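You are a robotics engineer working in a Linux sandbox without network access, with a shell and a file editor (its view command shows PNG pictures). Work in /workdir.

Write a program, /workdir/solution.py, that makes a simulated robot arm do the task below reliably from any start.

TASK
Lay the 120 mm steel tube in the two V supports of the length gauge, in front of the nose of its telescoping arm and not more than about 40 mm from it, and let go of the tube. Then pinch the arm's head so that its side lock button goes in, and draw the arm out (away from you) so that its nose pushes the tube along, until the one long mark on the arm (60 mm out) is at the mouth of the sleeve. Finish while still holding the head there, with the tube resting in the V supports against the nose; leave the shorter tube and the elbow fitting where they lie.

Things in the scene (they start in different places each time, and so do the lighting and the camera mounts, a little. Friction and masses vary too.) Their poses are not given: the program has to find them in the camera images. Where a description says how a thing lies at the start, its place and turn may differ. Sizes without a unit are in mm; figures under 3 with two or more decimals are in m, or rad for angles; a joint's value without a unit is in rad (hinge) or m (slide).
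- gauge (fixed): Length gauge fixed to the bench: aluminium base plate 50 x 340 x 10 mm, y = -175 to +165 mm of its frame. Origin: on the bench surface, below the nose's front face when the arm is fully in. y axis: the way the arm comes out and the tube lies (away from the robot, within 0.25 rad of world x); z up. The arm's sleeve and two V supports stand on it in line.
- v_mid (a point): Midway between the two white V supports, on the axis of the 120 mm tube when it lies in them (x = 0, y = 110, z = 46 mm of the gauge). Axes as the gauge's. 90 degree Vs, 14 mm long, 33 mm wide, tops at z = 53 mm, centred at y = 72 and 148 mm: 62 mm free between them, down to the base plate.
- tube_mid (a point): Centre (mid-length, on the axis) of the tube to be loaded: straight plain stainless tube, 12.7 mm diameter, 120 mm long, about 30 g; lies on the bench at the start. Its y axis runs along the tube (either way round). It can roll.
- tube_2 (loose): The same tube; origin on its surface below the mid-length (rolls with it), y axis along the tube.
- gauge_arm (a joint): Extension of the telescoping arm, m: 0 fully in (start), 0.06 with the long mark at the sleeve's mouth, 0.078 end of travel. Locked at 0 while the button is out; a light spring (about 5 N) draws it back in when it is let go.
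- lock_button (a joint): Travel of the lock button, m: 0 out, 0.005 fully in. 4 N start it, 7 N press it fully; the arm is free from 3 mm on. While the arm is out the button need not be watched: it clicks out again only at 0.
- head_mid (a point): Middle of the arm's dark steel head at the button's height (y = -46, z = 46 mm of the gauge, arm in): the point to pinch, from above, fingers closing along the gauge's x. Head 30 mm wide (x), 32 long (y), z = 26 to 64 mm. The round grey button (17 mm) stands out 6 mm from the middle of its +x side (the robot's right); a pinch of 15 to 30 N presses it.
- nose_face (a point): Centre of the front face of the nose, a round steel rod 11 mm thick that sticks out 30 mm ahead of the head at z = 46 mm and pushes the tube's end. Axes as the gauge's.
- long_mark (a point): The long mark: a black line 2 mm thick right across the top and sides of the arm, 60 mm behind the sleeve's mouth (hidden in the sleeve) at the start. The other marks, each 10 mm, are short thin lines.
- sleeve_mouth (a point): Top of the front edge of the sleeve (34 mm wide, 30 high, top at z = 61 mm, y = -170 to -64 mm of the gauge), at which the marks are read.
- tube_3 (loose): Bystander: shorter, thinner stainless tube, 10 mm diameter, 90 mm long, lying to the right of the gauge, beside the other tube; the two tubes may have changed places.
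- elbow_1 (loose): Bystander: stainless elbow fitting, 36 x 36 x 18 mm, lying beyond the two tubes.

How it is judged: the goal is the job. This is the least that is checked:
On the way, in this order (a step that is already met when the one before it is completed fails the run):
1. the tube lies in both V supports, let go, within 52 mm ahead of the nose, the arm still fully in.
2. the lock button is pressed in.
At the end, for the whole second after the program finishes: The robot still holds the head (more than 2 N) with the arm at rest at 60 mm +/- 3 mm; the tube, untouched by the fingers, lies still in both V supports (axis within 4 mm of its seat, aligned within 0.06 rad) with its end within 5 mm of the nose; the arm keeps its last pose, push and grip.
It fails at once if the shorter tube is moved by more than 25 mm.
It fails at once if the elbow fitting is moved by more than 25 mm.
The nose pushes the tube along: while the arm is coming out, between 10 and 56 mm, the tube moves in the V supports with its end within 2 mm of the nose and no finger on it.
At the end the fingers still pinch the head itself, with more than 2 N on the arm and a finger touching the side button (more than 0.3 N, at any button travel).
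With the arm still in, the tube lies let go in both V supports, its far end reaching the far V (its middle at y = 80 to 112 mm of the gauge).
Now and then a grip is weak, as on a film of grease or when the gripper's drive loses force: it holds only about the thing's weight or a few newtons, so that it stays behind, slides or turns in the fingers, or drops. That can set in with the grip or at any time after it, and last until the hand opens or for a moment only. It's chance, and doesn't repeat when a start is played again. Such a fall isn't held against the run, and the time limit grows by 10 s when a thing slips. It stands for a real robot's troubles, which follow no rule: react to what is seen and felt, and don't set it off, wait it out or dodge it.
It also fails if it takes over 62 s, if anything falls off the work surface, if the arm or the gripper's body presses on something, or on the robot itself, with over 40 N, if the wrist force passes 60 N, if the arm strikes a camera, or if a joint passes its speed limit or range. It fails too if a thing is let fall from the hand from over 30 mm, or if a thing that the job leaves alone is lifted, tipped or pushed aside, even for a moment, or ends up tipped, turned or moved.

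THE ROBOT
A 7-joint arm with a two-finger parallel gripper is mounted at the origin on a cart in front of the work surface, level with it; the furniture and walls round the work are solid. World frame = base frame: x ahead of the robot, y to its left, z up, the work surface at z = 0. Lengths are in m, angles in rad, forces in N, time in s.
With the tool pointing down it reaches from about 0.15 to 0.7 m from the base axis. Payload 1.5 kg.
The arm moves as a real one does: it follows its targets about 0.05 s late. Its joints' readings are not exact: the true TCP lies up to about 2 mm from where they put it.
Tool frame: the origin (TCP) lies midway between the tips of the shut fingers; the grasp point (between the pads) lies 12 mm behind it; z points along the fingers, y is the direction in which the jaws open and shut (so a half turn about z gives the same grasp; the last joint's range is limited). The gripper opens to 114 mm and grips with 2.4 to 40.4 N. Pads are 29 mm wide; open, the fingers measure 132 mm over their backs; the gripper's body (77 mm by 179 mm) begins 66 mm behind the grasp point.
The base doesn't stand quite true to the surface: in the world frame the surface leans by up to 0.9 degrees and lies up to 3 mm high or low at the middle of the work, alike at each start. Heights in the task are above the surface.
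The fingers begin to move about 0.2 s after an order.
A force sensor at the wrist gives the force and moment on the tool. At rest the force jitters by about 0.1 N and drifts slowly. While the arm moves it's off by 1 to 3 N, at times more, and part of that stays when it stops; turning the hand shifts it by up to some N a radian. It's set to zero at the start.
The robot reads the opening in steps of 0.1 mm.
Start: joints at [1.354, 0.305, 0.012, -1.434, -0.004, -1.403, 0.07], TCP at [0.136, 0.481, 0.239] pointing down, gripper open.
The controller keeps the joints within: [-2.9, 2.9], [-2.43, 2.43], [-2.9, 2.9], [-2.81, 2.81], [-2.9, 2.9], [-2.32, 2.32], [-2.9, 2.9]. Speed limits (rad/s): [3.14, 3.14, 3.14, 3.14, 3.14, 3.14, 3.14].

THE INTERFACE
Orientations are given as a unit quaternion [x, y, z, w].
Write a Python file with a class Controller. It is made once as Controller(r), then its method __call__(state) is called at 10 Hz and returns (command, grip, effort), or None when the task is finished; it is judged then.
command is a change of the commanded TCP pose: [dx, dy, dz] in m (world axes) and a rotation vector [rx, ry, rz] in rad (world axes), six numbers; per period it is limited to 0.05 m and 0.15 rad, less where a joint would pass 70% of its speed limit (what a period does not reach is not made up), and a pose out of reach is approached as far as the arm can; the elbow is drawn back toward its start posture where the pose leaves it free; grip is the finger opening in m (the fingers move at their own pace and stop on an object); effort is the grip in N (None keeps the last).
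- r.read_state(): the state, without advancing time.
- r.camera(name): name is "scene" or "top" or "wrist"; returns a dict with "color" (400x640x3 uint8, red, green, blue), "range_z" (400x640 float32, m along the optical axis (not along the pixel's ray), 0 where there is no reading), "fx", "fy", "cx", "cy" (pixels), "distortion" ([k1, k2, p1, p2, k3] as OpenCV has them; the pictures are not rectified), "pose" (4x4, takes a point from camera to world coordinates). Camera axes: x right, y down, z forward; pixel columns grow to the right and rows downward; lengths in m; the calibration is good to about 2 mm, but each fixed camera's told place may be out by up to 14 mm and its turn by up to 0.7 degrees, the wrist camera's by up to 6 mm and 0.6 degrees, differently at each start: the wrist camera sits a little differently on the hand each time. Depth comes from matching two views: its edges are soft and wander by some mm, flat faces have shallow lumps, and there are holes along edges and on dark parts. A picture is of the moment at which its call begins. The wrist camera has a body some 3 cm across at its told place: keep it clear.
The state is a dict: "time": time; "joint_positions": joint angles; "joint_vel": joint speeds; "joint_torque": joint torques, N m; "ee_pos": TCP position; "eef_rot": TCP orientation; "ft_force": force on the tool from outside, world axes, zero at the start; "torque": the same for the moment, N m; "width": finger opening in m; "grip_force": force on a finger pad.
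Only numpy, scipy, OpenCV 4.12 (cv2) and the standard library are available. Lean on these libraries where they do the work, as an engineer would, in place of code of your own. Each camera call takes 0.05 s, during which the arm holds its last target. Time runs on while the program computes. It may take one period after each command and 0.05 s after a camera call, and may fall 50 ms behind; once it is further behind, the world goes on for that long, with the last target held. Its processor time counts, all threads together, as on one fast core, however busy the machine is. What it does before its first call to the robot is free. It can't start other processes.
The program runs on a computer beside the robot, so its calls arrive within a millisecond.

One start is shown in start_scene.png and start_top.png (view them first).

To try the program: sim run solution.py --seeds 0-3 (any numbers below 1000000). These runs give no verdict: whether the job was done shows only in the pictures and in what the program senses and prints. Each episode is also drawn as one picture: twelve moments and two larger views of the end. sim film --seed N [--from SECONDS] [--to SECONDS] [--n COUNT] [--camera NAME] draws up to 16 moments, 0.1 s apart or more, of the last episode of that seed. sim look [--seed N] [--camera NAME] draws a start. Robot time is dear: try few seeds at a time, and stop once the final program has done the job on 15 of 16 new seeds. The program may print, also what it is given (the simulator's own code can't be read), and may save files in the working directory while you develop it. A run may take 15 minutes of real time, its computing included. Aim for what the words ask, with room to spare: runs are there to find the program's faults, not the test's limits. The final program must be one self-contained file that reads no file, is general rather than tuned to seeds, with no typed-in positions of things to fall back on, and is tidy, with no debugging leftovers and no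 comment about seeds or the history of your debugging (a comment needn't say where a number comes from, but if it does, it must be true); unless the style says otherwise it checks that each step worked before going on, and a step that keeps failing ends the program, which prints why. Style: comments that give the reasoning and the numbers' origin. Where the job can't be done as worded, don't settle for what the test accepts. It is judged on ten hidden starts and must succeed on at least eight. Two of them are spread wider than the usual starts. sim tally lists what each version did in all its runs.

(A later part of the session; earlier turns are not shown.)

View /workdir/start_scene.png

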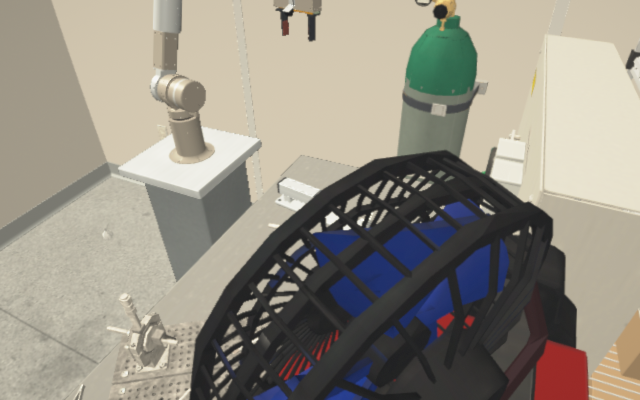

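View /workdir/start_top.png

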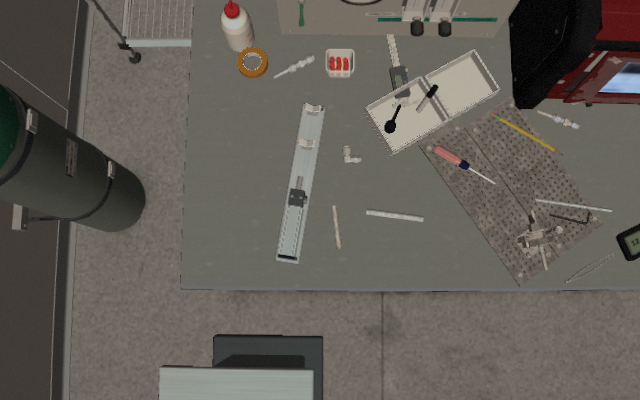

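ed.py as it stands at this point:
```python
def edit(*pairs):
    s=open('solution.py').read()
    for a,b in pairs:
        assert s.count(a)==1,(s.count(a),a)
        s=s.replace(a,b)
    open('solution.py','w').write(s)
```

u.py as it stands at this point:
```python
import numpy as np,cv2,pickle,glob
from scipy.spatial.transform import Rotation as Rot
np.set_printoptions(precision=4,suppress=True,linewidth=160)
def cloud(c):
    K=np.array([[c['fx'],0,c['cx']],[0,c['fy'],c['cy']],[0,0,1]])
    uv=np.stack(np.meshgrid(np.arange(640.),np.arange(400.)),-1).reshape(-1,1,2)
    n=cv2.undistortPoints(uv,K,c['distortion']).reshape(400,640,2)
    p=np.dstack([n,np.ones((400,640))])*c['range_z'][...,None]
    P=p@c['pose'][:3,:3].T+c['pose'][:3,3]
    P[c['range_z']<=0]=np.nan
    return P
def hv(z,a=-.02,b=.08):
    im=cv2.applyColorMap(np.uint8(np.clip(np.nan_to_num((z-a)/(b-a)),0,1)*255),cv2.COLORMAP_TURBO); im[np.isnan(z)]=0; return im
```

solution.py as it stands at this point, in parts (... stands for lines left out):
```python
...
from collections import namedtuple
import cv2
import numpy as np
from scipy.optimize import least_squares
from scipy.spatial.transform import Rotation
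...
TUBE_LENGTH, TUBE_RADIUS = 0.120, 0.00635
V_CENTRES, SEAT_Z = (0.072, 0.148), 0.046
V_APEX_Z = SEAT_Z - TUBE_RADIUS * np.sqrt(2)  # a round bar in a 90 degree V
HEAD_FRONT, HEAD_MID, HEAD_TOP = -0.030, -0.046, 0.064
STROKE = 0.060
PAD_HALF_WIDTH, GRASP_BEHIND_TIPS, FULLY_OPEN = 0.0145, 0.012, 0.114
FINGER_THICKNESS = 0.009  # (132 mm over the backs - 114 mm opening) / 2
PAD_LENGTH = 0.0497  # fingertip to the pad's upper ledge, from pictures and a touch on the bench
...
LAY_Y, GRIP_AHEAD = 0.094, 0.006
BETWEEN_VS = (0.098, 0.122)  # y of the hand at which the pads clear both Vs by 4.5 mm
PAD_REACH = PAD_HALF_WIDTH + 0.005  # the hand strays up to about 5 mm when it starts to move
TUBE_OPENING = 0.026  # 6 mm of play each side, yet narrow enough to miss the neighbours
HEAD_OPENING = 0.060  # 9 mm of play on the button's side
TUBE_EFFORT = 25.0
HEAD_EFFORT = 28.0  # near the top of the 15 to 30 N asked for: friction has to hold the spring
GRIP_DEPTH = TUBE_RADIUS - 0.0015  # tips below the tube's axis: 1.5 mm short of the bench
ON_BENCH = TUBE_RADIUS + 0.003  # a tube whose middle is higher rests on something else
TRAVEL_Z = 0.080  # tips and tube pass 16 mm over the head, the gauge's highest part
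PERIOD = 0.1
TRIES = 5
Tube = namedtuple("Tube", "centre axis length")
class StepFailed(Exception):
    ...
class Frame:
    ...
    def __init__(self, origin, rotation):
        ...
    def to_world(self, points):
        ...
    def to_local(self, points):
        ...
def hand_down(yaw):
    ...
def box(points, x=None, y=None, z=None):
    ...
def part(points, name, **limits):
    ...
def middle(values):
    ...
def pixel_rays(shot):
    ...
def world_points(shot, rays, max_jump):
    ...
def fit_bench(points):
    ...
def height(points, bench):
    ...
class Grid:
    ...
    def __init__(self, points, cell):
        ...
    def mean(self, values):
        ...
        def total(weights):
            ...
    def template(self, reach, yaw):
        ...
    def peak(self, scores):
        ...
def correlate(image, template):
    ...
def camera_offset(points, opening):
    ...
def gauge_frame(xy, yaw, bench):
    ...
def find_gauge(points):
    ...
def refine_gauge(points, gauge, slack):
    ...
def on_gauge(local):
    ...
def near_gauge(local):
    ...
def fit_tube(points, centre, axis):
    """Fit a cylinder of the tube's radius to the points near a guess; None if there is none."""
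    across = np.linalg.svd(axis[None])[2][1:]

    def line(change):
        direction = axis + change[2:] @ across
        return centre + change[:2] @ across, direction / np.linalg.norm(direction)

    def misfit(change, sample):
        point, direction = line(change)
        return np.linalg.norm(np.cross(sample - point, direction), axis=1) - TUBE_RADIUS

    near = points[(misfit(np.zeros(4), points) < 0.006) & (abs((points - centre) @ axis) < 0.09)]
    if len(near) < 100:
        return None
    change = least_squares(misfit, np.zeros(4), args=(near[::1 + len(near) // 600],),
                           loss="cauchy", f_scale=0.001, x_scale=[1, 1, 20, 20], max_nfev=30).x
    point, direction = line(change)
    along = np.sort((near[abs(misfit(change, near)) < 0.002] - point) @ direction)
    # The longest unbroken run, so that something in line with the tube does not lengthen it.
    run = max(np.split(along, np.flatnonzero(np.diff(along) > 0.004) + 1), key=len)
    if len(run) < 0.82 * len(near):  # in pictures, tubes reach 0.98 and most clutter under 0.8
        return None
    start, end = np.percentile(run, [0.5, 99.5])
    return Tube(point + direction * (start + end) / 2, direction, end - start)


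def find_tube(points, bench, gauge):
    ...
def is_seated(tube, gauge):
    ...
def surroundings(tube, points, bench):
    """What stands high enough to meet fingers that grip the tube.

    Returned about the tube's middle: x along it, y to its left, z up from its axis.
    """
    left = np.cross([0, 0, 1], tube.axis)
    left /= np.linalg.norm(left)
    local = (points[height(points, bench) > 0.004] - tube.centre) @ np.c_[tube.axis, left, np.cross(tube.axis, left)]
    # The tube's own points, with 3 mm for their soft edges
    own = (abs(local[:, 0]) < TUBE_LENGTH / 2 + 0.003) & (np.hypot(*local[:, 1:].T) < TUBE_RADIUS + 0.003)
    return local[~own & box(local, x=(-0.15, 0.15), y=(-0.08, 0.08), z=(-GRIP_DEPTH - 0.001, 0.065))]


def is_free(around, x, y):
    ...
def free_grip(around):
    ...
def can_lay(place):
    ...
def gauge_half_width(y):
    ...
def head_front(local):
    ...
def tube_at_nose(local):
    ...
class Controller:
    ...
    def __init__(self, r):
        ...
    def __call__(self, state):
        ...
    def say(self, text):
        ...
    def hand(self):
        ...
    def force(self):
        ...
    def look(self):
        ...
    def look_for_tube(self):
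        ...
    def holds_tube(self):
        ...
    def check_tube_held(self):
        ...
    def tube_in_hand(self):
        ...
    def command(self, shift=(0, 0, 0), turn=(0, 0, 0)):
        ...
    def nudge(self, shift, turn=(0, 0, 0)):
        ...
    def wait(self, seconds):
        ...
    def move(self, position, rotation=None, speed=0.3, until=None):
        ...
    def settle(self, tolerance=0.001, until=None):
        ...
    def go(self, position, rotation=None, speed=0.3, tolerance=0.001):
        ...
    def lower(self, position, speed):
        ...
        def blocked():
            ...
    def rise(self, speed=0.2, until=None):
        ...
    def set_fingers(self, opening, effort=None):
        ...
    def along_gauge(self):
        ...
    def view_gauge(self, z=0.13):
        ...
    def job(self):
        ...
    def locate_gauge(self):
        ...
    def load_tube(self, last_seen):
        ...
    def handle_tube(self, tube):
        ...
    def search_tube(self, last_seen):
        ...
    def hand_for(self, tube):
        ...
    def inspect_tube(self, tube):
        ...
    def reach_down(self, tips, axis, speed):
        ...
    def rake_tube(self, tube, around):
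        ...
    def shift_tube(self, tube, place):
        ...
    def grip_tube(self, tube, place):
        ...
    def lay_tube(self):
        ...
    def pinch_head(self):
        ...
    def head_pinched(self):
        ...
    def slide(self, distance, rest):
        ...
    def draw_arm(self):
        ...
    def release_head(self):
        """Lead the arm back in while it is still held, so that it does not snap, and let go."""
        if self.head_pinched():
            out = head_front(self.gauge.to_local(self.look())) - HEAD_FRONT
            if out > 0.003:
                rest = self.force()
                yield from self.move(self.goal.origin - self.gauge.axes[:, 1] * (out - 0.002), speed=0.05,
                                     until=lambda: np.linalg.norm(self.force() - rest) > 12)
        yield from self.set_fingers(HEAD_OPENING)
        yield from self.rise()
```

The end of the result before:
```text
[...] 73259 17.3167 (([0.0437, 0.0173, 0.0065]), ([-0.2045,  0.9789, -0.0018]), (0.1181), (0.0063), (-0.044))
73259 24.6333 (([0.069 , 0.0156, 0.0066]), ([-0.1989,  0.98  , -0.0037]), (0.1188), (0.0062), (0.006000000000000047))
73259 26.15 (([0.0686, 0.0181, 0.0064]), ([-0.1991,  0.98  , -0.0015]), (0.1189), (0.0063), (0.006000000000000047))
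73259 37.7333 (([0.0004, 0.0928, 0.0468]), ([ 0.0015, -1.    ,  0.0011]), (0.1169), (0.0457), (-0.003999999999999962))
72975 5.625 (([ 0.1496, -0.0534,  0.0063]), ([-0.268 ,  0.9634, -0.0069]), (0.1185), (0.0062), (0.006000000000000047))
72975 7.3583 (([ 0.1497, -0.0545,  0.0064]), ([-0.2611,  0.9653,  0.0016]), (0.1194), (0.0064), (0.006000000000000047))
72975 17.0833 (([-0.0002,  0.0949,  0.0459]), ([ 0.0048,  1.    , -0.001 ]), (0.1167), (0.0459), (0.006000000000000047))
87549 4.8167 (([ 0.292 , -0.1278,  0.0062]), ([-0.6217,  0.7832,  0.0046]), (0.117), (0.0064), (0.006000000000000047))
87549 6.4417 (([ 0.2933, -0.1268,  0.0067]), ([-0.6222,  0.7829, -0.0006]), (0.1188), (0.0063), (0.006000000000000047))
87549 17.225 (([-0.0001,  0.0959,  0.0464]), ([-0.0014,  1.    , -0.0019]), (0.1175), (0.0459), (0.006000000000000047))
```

```bash
cd /workdir; mk(){ (cat solution.py wrap.txt; sed 's/p\[1\]>-.015/p[1]>.0135/' f1.txt; echo "$1") > dev1.py; sim run dev1.py --seeds $2 | grep -v -e drawn -e printed -e " run$"; }; mk "DROPX=.26;WEAK=0" 7; mk "DROPX=.13;WEAK=0" 10-11; mk "DROPX=.04;WEAK=0" 12; mk "DROPX=-1;WEAK=1" 13
```

```text
seed 7: ran (47.63 s, 1.82 s of it while the program computed)
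  peaks (forces smoothed over 0.04 s; joint_speed as a share of its limit): {'wrist_N': 8.57, 'joint_speed': 0.45}
    inject drop 13.2583 [231.3   3.7  83.7]
     13.6 s  loading 1 failed: the fingers, 15.4 mm apart, hold no tube
     17.3 s  the tube's middle is hemmed in: shifting it lengthwise
     38.3 s  the tube lies in the Vs, 33.8 mm from the nose
     45.2 s  done: the arm is held 59.8 mm out, the tube against its nose
    id 73259 shift [0.9 0.9 2. ] gauge [562.4  -7.4   0.4] ext against V 59.03
seed 10: ran (45.58 s, 2.02 s of it while the program computed)
  peaks (forces smoothed over 0.04 s; joint_speed as a share of its limit): {'wrist_N': 8.12, 'joint_speed': 0.47}
    inject drop 12.8 [126.2   3.9  81.4]
     13.1 s  loading 1 failed: the fingers, 15.4 mm apart, hold no tube
     16.7 s  the tube's middle is hemmed in: shifting it lengthwise
     36.4 s  the tube lies in the Vs, 34.0 mm from the nose
     43.2 s  done: the arm is held 59.7 mm out, the tube against its nose
    id 84259 shift [ 4.3  3.  -2.9] gauge [548.6 -18.7   0.4] ext against V 59.36
seed 11: ran (55.29 s, 2.69 s of it while the program computed)
  peaks (forces smoothed over 0.04 s; joint_speed as a share of its limit): {'wrist_N': 10.02, 'joint_speed': 0.39}
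    inject drop 12.6417 [126.3 -16.2  84. ]
     12.9 s  loading 1 failed: the fingers, 15.4 mm apart, hold no tube
     16.5 s  the tube lies against the base plate: raking it clear
     25.6 s  the tube's middle is hemmed in: shifting it lengthwise
     45.9 s  the tube lies in the Vs, 34.8 mm from the nose
     52.9 s  done: the arm is held 59.8 mm out, the tube against its nose
    id 95608 shift [ 5.7 -2.5 -2. ] gauge [ 526.6 -124.8   -0.6] ext against V 59.46
seed 12: ran (26.17 s, 1.42 s of it while the program computed)
  peaks (forces smoothed over 0.04 s; joint_speed as a share of its limit): {'wrist_N': 7.99, 'joint_speed': 0.34}
    inject drop 14.3833 [36.8 76.6 82.4]
     14.7 s  loading 1 failed: the fingers, 15.4 mm apart, hold no tube
     16.5 s  the tube lies in the Vs, 37.5 mm from the nose
     23.8 s  done: the arm is held 59.8 mm out, the tube against its nose
    id 491 shift [-0.9 -0.3  3.8] gauge [ 542.3 -103.8    0. ] ext against V 59.45
seed 13: ran (47.49 s, 1.59 s of it while the program computed)
  peaks (forces smoothed over 0.04 s; joint_speed as a share of its limit): {'wrist_N': 8.19, 'joint_speed': 0.43}
     19.3 s  the tube lies in the Vs, 35.4 mm from the nose
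    inject weak 25.7667
     25.9 s  draw 1 failed: the grip on the head gave way at 57 mm (slip 3.7 mm, grip 2.3 N)
     38.2 s  the tube lies in the Vs, 36.0 mm from the nose
     45.1 s  done: the arm is held 59.7 mm out, the tube against its nose
    id 40924 shift [ 1.1 -3.8  2.6] gauge [581.6  46.7   1.2] ext against V 59.22
```

```bash
cd /workdir; python3 - <<'E'
from ed import edit
s=open('solution.py').read()
edit((s[s.index("        if self.head_pinched():\n            out"):],'''        try:
            out = head_front(self.gauge.to_local(self.look())) - HEAD_FRONT
        except StepFailed:
            out = 0  # it has already sprung back, out of sight under the gripper's body
        if out > 0.003 and self.head_pinched():
            rest = self.force()
            yield from self.move(self.goal.origin - self.gauge.axes[:, 1] * (out - 0.002), speed=0.05,
                                 until=lambda: np.linalg.norm(self.force() - rest) > 12
                                 or not self.head_pinched())
        yield from self.set_fingers(HEAD_OPENING)
        yield from self.rise()
'''),
("    local = (points[height(points, bench) > 0.004] - tube.centre) @ np.c_[tube.axis, left, np.cross(tube.axis, left)]\n","    axes = np.c_[tube.axis, left, np.cross(tube.axis, left)]\n    local = (points[height(points, bench) > 0.004] - tube.centre) @ axes\n"),
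("  # in pictures, tubes reach 0.98 and most clutter under 0.8","  # a tube fits nearly all its points; edges and tools do not"),
("    # The tube's own points, with 3 mm for their soft edges\n","    # The tube's own points, with 3 mm for their soft edges, are left out.\n"))
E
awk 'length>110' solution.py; sed -n '/^# ---.*control/,$p' solution.py | sed -n '130,260p'; sim run solution.py --seeds 100-107 | grep -v -e printed
```

```text
        yield self.nudge([0, 0, max(self.hand().origin[2] - self.goal.origin[2], 0) + 0.0005])
        yield from self.wait(0.2)
        return True

    def rise(self, speed=0.2, until=None):
        """Straight up to the height at which the hand may travel."""
        lack = TRAVEL_Z - self.gauge.to_local(self.goal.origin)[2]
        if lack > 0.002:
            yield from self.move(self.goal.origin + [0, 0, lack], speed=speed, until=until)

    def set_fingers(self, opening, effort=None):
        """Order an opening and wait until the fingers have started (0.2 s) and stopped again."""
        self.opening, self.effort = opening, effort or self.effort
        yield from self.wait(0.3)
        for _ in range(15):
            before = self.state["width"]
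            yield self.command()
            if abs(self.state["width"] - before) < 0.0002:
                return

    def along_gauge(self):
        """Hand square to the gauge, its fingers closing along the gauge's x."""
        return self.gauge.rotation * hand_down(np.pi / 2)

    def view_gauge(self, z=0.13):
        """From here both Vs and the head are in the picture, the head between the fingers."""
        self.opening = HEAD_OPENING
        yield from self.go(self.gauge.to_world([0, 0.015, z]), self.along_gauge(), tolerance=0.004)

    # The job

    def job(self):
        self.goal = self.hand()
        yield from self.locate_gauge()
        last_seen = None
        for attempt in range(TRIES):
            # After a failed draw the arm is back in and the tube may have been pushed too far
            # from the nose, so the loading is checked, and done again if need be.
            yield from self.load_tube(last_seen)
            try:
                yield from self.draw_arm()
                return
            except StepFailed as failure:
                self.say(f"draw {attempt + 1} failed: {failure}")
            yield from self.release_head()
            last_seen = self.gauge.to_world([0, LAY_Y, 0])
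        raise StepFailed("the arm could not be drawn out and held")

    def locate_gauge(self):
        points = self.look()
        self.camera_shift = camera_offset(self.hand().to_local(points), self.state["width"])
        shot = self.robot.camera("top")
        self.gauge = find_gauge(world_points(shot, pixel_rays(shot), 0.1))
        # The top camera may be 30 mm out (14 mm, and 0.7 degrees at 1.4 m): first a high,
        # wide look, then a close one.
        for z, slack in ((0.19, 0.028), (0.13, 0.006)):
            yield from self.view_gauge(z)
            self.gauge = refine_gauge(self.look(), self.gauge, slack)

    def load_tube(self, last_seen):
        """End with the tube seen to lie in the Vs. last_seen is None until it has been handled."""
        for attempt in range(TRIES + 1):
            tube = yield from self.search_tube(last_seen)
            gap = self.gauge.to_local(tube.centre)[1] - TUBE_LENGTH / 2
            if is_seated(tube, self.gauge) and 0.025 < gap < 0.041:  # at 21 mm it leaves the far V
                self.say(f"the tube lies in the Vs, {gap * 1e3:.1f} mm from the nose")
                return
            if attempt == TRIES:
                raise StepFailed("the tube could not be laid in the Vs")
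            try:
                yield from self.handle_tube(tube)
            except StepFailed as failure:
                self.say(f"loading {attempt + 1} failed: {failure}")
                if self.holds_tube():  # set it down on whatever is below, rather than drop it
                    x, y, _ = self.gauge.to_local(self.goal.origin)
                    yield from self.lower(self.gauge.to_world([x, y, 0.004]), 0.03)
                yield from self.set_fingers(TUBE_OPENING)
            yield from self.rise()
            last_seen = self.goal.origin

    def handle_tube(self, tube):
        """Lay the tube in the Vs or, if it is hemmed in (as after a fall), work it free."""
        tube, around = yield from self.inspect_tube(tube)
        place = free_grip(around)
        if place is None:
            yield from self.rake_tube(tube, around)
        elif not can_lay(place):
            yield from self.shift_tube(tube, place)
        else:
            yield from self.grip_tube(tube, place)
            yield from self.lay_tube()

    def search_tube(self, last_seen):
        """Look where the tube was let go or lost, then over the bench, right of the gauge first."""
        spots = [self.gauge.to_world([x, y, 0]) for x, y in
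                 [(0.24, -0.09), (0.24, 0.07), (0.42, -0.09), (0.24, -0.2), (-0.05, -0.1), (-0.05, 0.1)]]
        if last_seen is not None:
            spots.insert(0, last_seen)
            if abs(self.gauge.to_local(last_seen)[0]) < 0.03:
                yield from self.view_gauge()
                tube = self.look_for_tube()
                if tube:
                    return tube
        self.opening = TUBE_OPENING
        for spot in spots:
            # From 0.24 m the part of the picture clear of the fingers shows 0.3 m of bench
            # along x, centred 0.08 m ahead of the tips.
            xy = spot[:2] - [0.08, 0]
            xy *= np.clip(np.linalg.norm(xy), 0.28, 0.62) / np.linalg.norm(xy)  # well within reach
            yield from self.go(np.r_[xy, 0.24], hand_down(0), tolerance=0.004)
            tube = self.look_for_tube()
            if tube:
                return tube
        raise StepFailed("the 120 mm tube is nowhere to be seen")

    def hand_for(self, tube):
        """Of the two ways round, the one that leaves the last joint least to turn."""
        heading = self.gauge.axes[:, 1]
        neutral = (np.arctan2(heading[1], heading[0]) + np.arctan2(tube.centre[1], tube.centre[0])) / 2
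        yaw = np.arctan2(tube.axis[1], tube.axis[0])
        return hand_down(neutral + (yaw - neutral + np.pi / 2) % np.pi - np.pi / 2)

    def inspect_tube(self, tube):
        """Look again from close, the camera (68 mm ahead of the tips) right over the tube.

        Returns the tube, its axis towards the hand's camera side, and its surroundings.
        """
        self.opening = TUBE_OPENING
        for _ in range(TRIES):
            before, rotation = tube, self.hand_for(tube)
            yield from self.go(tube.centre + rotation.apply([-0.065, 0, -0.09]), rotation, tolerance=0.004)
seed 100: ran (26.88 s, 0.98 s of it while the program computed)
  peaks (forces smoothed over 0.04 s; joint_speed as a share of its limit): {'wrist_N': 6.6, 'joint_speed': 0.5}
     18.6 s  the tube lies in the Vs, 34.8 mm from the nose
     25.5 s  done: the arm is held 59.7 mm out, the tube against its nose
seed 101: ran (26.51 s, 0.91 s of it while the program computed)
  peaks (forces smoothed over 0.04 s; joint_speed as a share of its limit): {'wrist_N': 6.97, 'joint_speed': 0.4}
     18.2 s  the tube lies in the Vs, 33.6 mm from the nose
     25.2 s  done: the arm is held 59.8 mm out, the tube against its nose
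seed 102: ran (26.28 s, 0.93 s of it while the program computed)
  peaks (forces smoothed over 0.04 s; joint_speed as a share of its limit): {'wrist_N': 8.57, 'joint_speed': 0.34}
     18.0 s  the tube lies in the Vs, 34.2 mm from the nose
     24.9 s  done: the arm is held 59.7 mm out, the tube against its nose
seed 103: ran (28.22 s, 0.92 s of it while the program computed)
  peaks (forces smoothed over 0.04 s; joint_speed as a share of its limit): {'wrist_N': 8.5, 'joint_speed': 0.41}
     20.0 s  the tube lies in the Vs, 34.2 mm from the nose
     26.9 s  done: the arm is held 59.8 mm out, the tube against its nose
seed 104: ran (26.93 s, 0.93 s of it while the program computed)
  peaks (forces smoothed over 0.04 s; joint_speed as a share of its limit): {'wrist_N': 8.02, 'joint_speed': 0.54}
     18.6 s  the tube lies in the Vs, 34.8 mm from the nose
     25.6 s  done: the arm is held 59.7 mm out, the tube against its nose
seed 105: ran (26.37 s, 0.87 s of it while the program computed)
  peaks (forces smoothed over 0.04 s; joint_speed as a share of its limit): {'wrist_N': 7.54, 'joint_speed': 0.28}
     18.1 s  the tube lies in the Vs, 33.4 mm from the nose
     25.0 s  done: the arm is held 59.7 mm out, the tube against its nose
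seed 106: ran (26.46 s, 0.86 s of it while the program computed)
  peaks (forces smoothed over 0.04 s; joint_speed as a share of its limit): {'wrist_N': 6.69, 'joint_speed': 0.38}
     18.4 s  the tube lies in the Vs, 33.8 mm from the nose
     25.1 s  done: the arm is held 59.8 mm out, the tube against its nose
seed 107: ran (26.07 s, 0.92 s of it while the program computed)
  peaks (forces smoothed over 0.04 s; joint_speed as a share of its limit): {'wrist_N': 8.87, 'joint_speed': 0.3}
     17.8 s  the tube lies in the Vs, 34.4 mm from the nose
     24.7 s  done: the arm is held 59.8 mm out, the tube against its nose
seed 100 drawn, picture: /workdir/pics/film_30_100.png
seed 101 drawn, picture: /workdir/pics/film_30_101.png
seed 102 drawn, picture: /workdir/pics/film_30_102.png
seed 103 drawn, picture: /workdir/pics/film_30_103.png
seed 104 drawn, picture: /workdir/pics/film_30_104.png
seed 105 drawn, picture: /workdir/pics/film_30_105.png
seed 106 drawn, picture: /workdir/pics/film_30_106.png
seed 107 drawn, picture: /workdir/pics/film_30_107.png
8 run
```

```bash
cd /workdir; sim run solution.py --seeds 108-115 | grep -v -e printed -e drawn; python3 -c "
import cv2,glob,numpy as np
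I=[cv2.imread(glob.glob(f'pics/film_*_{s}.png')[-1])[675:] for s in range(100,116)]
I=[np.hstack([i[:360,230:360],i[:360,770:1070]]) for i in I]
cv2.imwrite('m.png',np.vstack([np.hstack(I[i:i+4]) for i in range(0,16,4)]))"; sim tally
```

View /workdir/m.png

```text
seed 108: ran (27.86 s, 1.06 s of it while the program computed)
  peaks (forces smoothed over 0.04 s; joint_speed as a share of its limit): {'wrist_N': 8.38, 'joint_speed': 0.47}
     19.7 s  the tube lies in the Vs, 34.4 mm from the nose
     26.5 s  done: the arm is held 59.9 mm out, the tube against its nose
seed 109: ran (27.33 s, 0.93 s of it while the program computed)
  peaks (forces smoothed over 0.04 s; joint_speed as a share of its limit): {'wrist_N': 6.82, 'joint_speed': 0.55}
     19.0 s  the tube lies in the Vs, 35.1 mm from the nose
     26.0 s  done: the arm is held 59.7 mm out, the tube against its nose
seed 110: ran (26.31 s, 0.91 s of it while the program computed)
  peaks (forces smoothed over 0.04 s; joint_speed as a share of its limit): {'wrist_N': 7.09, 'joint_speed': 0.42}
     18.0 s  the tube lies in the Vs, 35.2 mm from the nose
     25.0 s  done: the arm is held 59.7 mm out, the tube against its nose
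seed 111: ran (25.62 s, 0.88 s of it while the program computed)
  peaks (forces smoothed over 0.04 s; joint_speed as a share of its limit): {'wrist_N': 8.4, 'joint_speed': 0.3}
     17.4 s  the tube lies in the Vs, 34.6 mm from the nose
     24.3 s  done: the arm is held 59.7 mm out, the tube against its nose
seed 112: ran (27.83 s, 0.98 s of it while the program computed)
  peaks (forces smoothed over 0.04 s; joint_speed as a share of its limit): {'wrist_N': 7.37, 'joint_speed': 0.57}
     18.9 s  the tube lies in the Vs, 34.0 mm from the nose
     26.5 s  done: the arm is held 59.7 mm out, the tube against its nose
seed 113: ran (25.8 s, 0.85 s of it while the program computed)
  peaks (forces smoothed over 0.04 s; joint_speed as a share of its limit): {'wrist_N': 9.48, 'joint_speed': 0.32}
     17.4 s  the tube lies in the Vs, 34.2 mm from the nose
     24.4 s  done: the arm is held 59.8 mm out, the tube against its nose
seed 114: ran (25.47 s, 0.87 s of it while the program computed)
  peaks (forces smoothed over 0.04 s; joint_speed as a share of its limit): {'wrist_N': 7.88, 'joint_speed': 0.28}
     17.4 s  the tube lies in the Vs, 34.5 mm from the nose
     24.1 s  done: the arm is held 59.7 mm out, the tube against its nose
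seed 115: ran (27.29 s, 0.84 s of it while the program computed)
  peaks (forces smoothed over 0.04 s; joint_speed as a share of its limit): {'wrist_N': 7.43, 'joint_speed': 0.27}
     19.2 s  the tube lies in the Vs, 35.8 mm from the nose
     25.9 s  done: the arm is held 59.6 mm out, the tube against its nose
8 run
versions 1-1: 3 runs
version 2, ex.py: 2 runs, on seeds 1-2; peak wrist force 47 N, highest fall 0 mm, largest shift of a thing to be left alone 0 mm
version 3, dev.py: 1 runs, on seeds 1; peak wrist force 9 N, highest fall 0 mm, largest shift of a thing to be left alone 0 mm
version 4, dev.py: 5 runs, on seeds 2-6; peak wrist force 8 N, highest fall 0 mm, largest shift of a thing to be left alone 2 mm
version 5, dev1.py: 2 runs, on seeds 7-8; peak wrist force 17 N, highest fall 61 mm, largest shift of a thing to be left alone 2 mm
version 6, dev1.py: 1 runs, on seeds 7; peak wrist force 7 N, highest fall 57 mm, largest shift of a thing to be left alone 0 mm
version 7, dev2.py: 1 runs, on seeds 9; peak wrist force 8 N, highest fall 0 mm, largest shift of a thing to be left alone 1 mm
version 8, dev3.py: 2 runs, on seeds 10-11; peak wrist force 11 N, highest fall 53 mm, largest shift of a thing to be left alone 10 mm
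version 9, dev1.py: 1 runs, on seeds 7; peak wrist force 9 N, highest fall 61 mm, largest shift of a thing to be left alone 0 mm
version 10, dev1.py: 2 runs, on seeds 10-11; peak wrist force 10 N, highest fall 53 mm, largest shift of a thing to be left alone 2 mm
version 11, dev1.py: 1 runs, on seeds 12; peak wrist force 8 N, highest fall 19 mm, largest shift of a thing to be left alone 1 mm
version 12, dev1.py: 1 runs, on seeds 13; peak wrist force 8 N, highest fall 0 mm, largest shift of a thing to be left alone 0 mm
version 13, solution.py as it stands: 16 runs, on seeds 100-115; peak wrist force 10 N, highest fall 1 mm, largest shift of a thing to be left alone 3 mm
```

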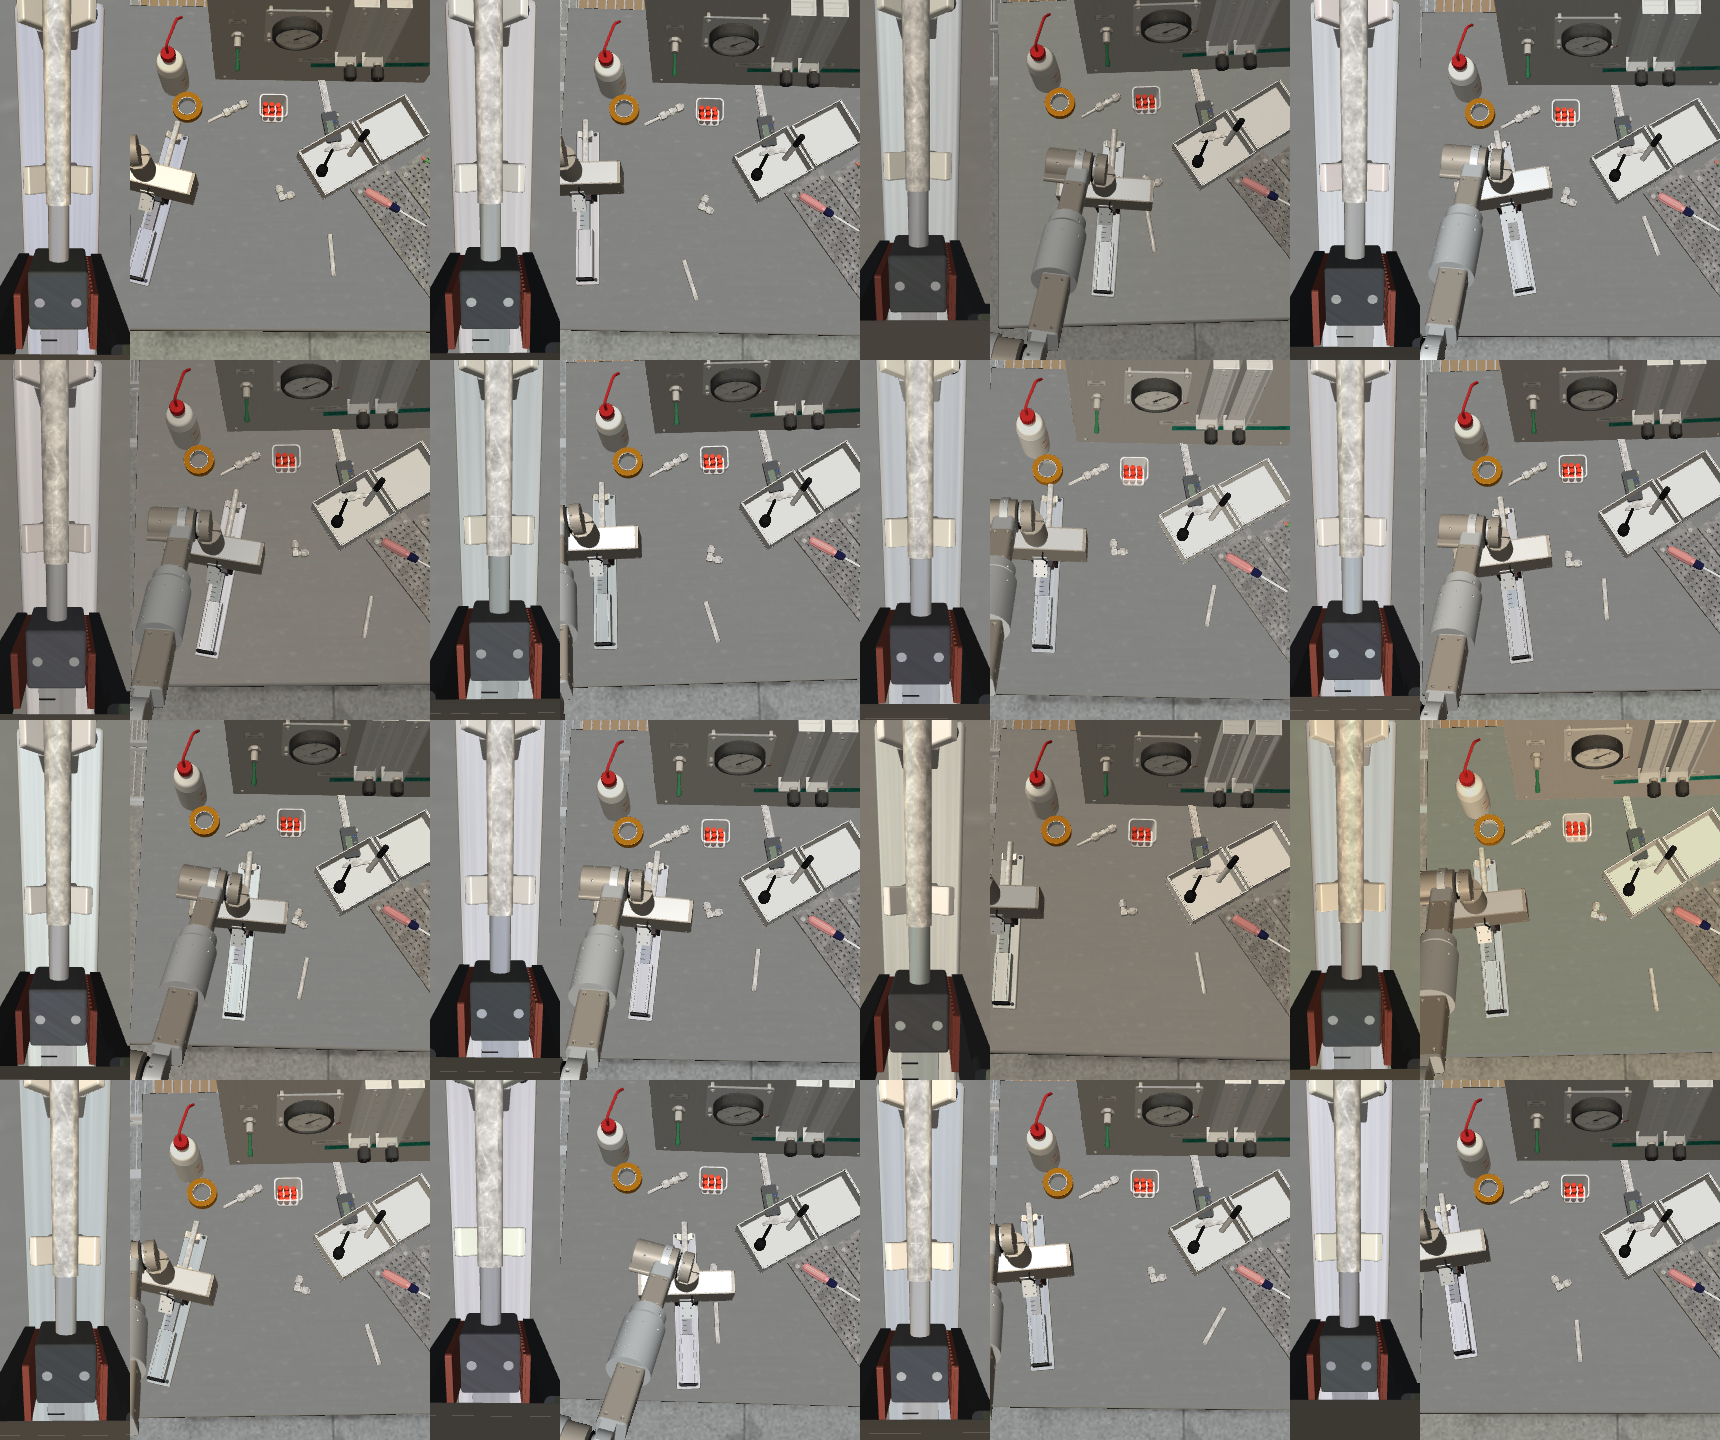

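```bash
cd /workdir; python3 - <<'E'
from u import *
from solution import *
for k in (71167,49326,26936,1675,76276):
    sh,shift,o,ax=pickle.load(open(f'd/{k}.pkl','rb'));g=Frame(o,Rot.from_matrix(ax));rays=pixel_rays(sh[0][1])
    n,c,s=sh[4];p=world_points(c,rays,.014)+Rot.from_quat(s['eef_rot']).apply(shift);b=fit_bench(p);T=find_tube(p,b,g)
    h=height(p,b);q=p[(h>.006)&(h<.1)]-T.centre;a=np.clip(q@T.axis,-.06,.06);d=np.linalg.norm((q-np.outer(a,T.axis))[:,:2],axis=1)
    print(k,'nearest other thing to tube axis, mm',round(np.sort(d[d>.012])[10]*1e3))
E
rm -rf dev*.py sdbg.py t2.py __pycache__; grep -n -i -E "seed|pickle|open\(|debug" solution.py; wc -l solution.py
```

```text
71167 nearest other thing to tube axis, mm 76
49326 nearest other thing to tube axis, mm 60
26936 nearest other thing to tube axis, mm 65
1675 nearest other thing to tube axis, mm 70
76276 nearest other thing to tube axis, mm 53
816 solution.py
```

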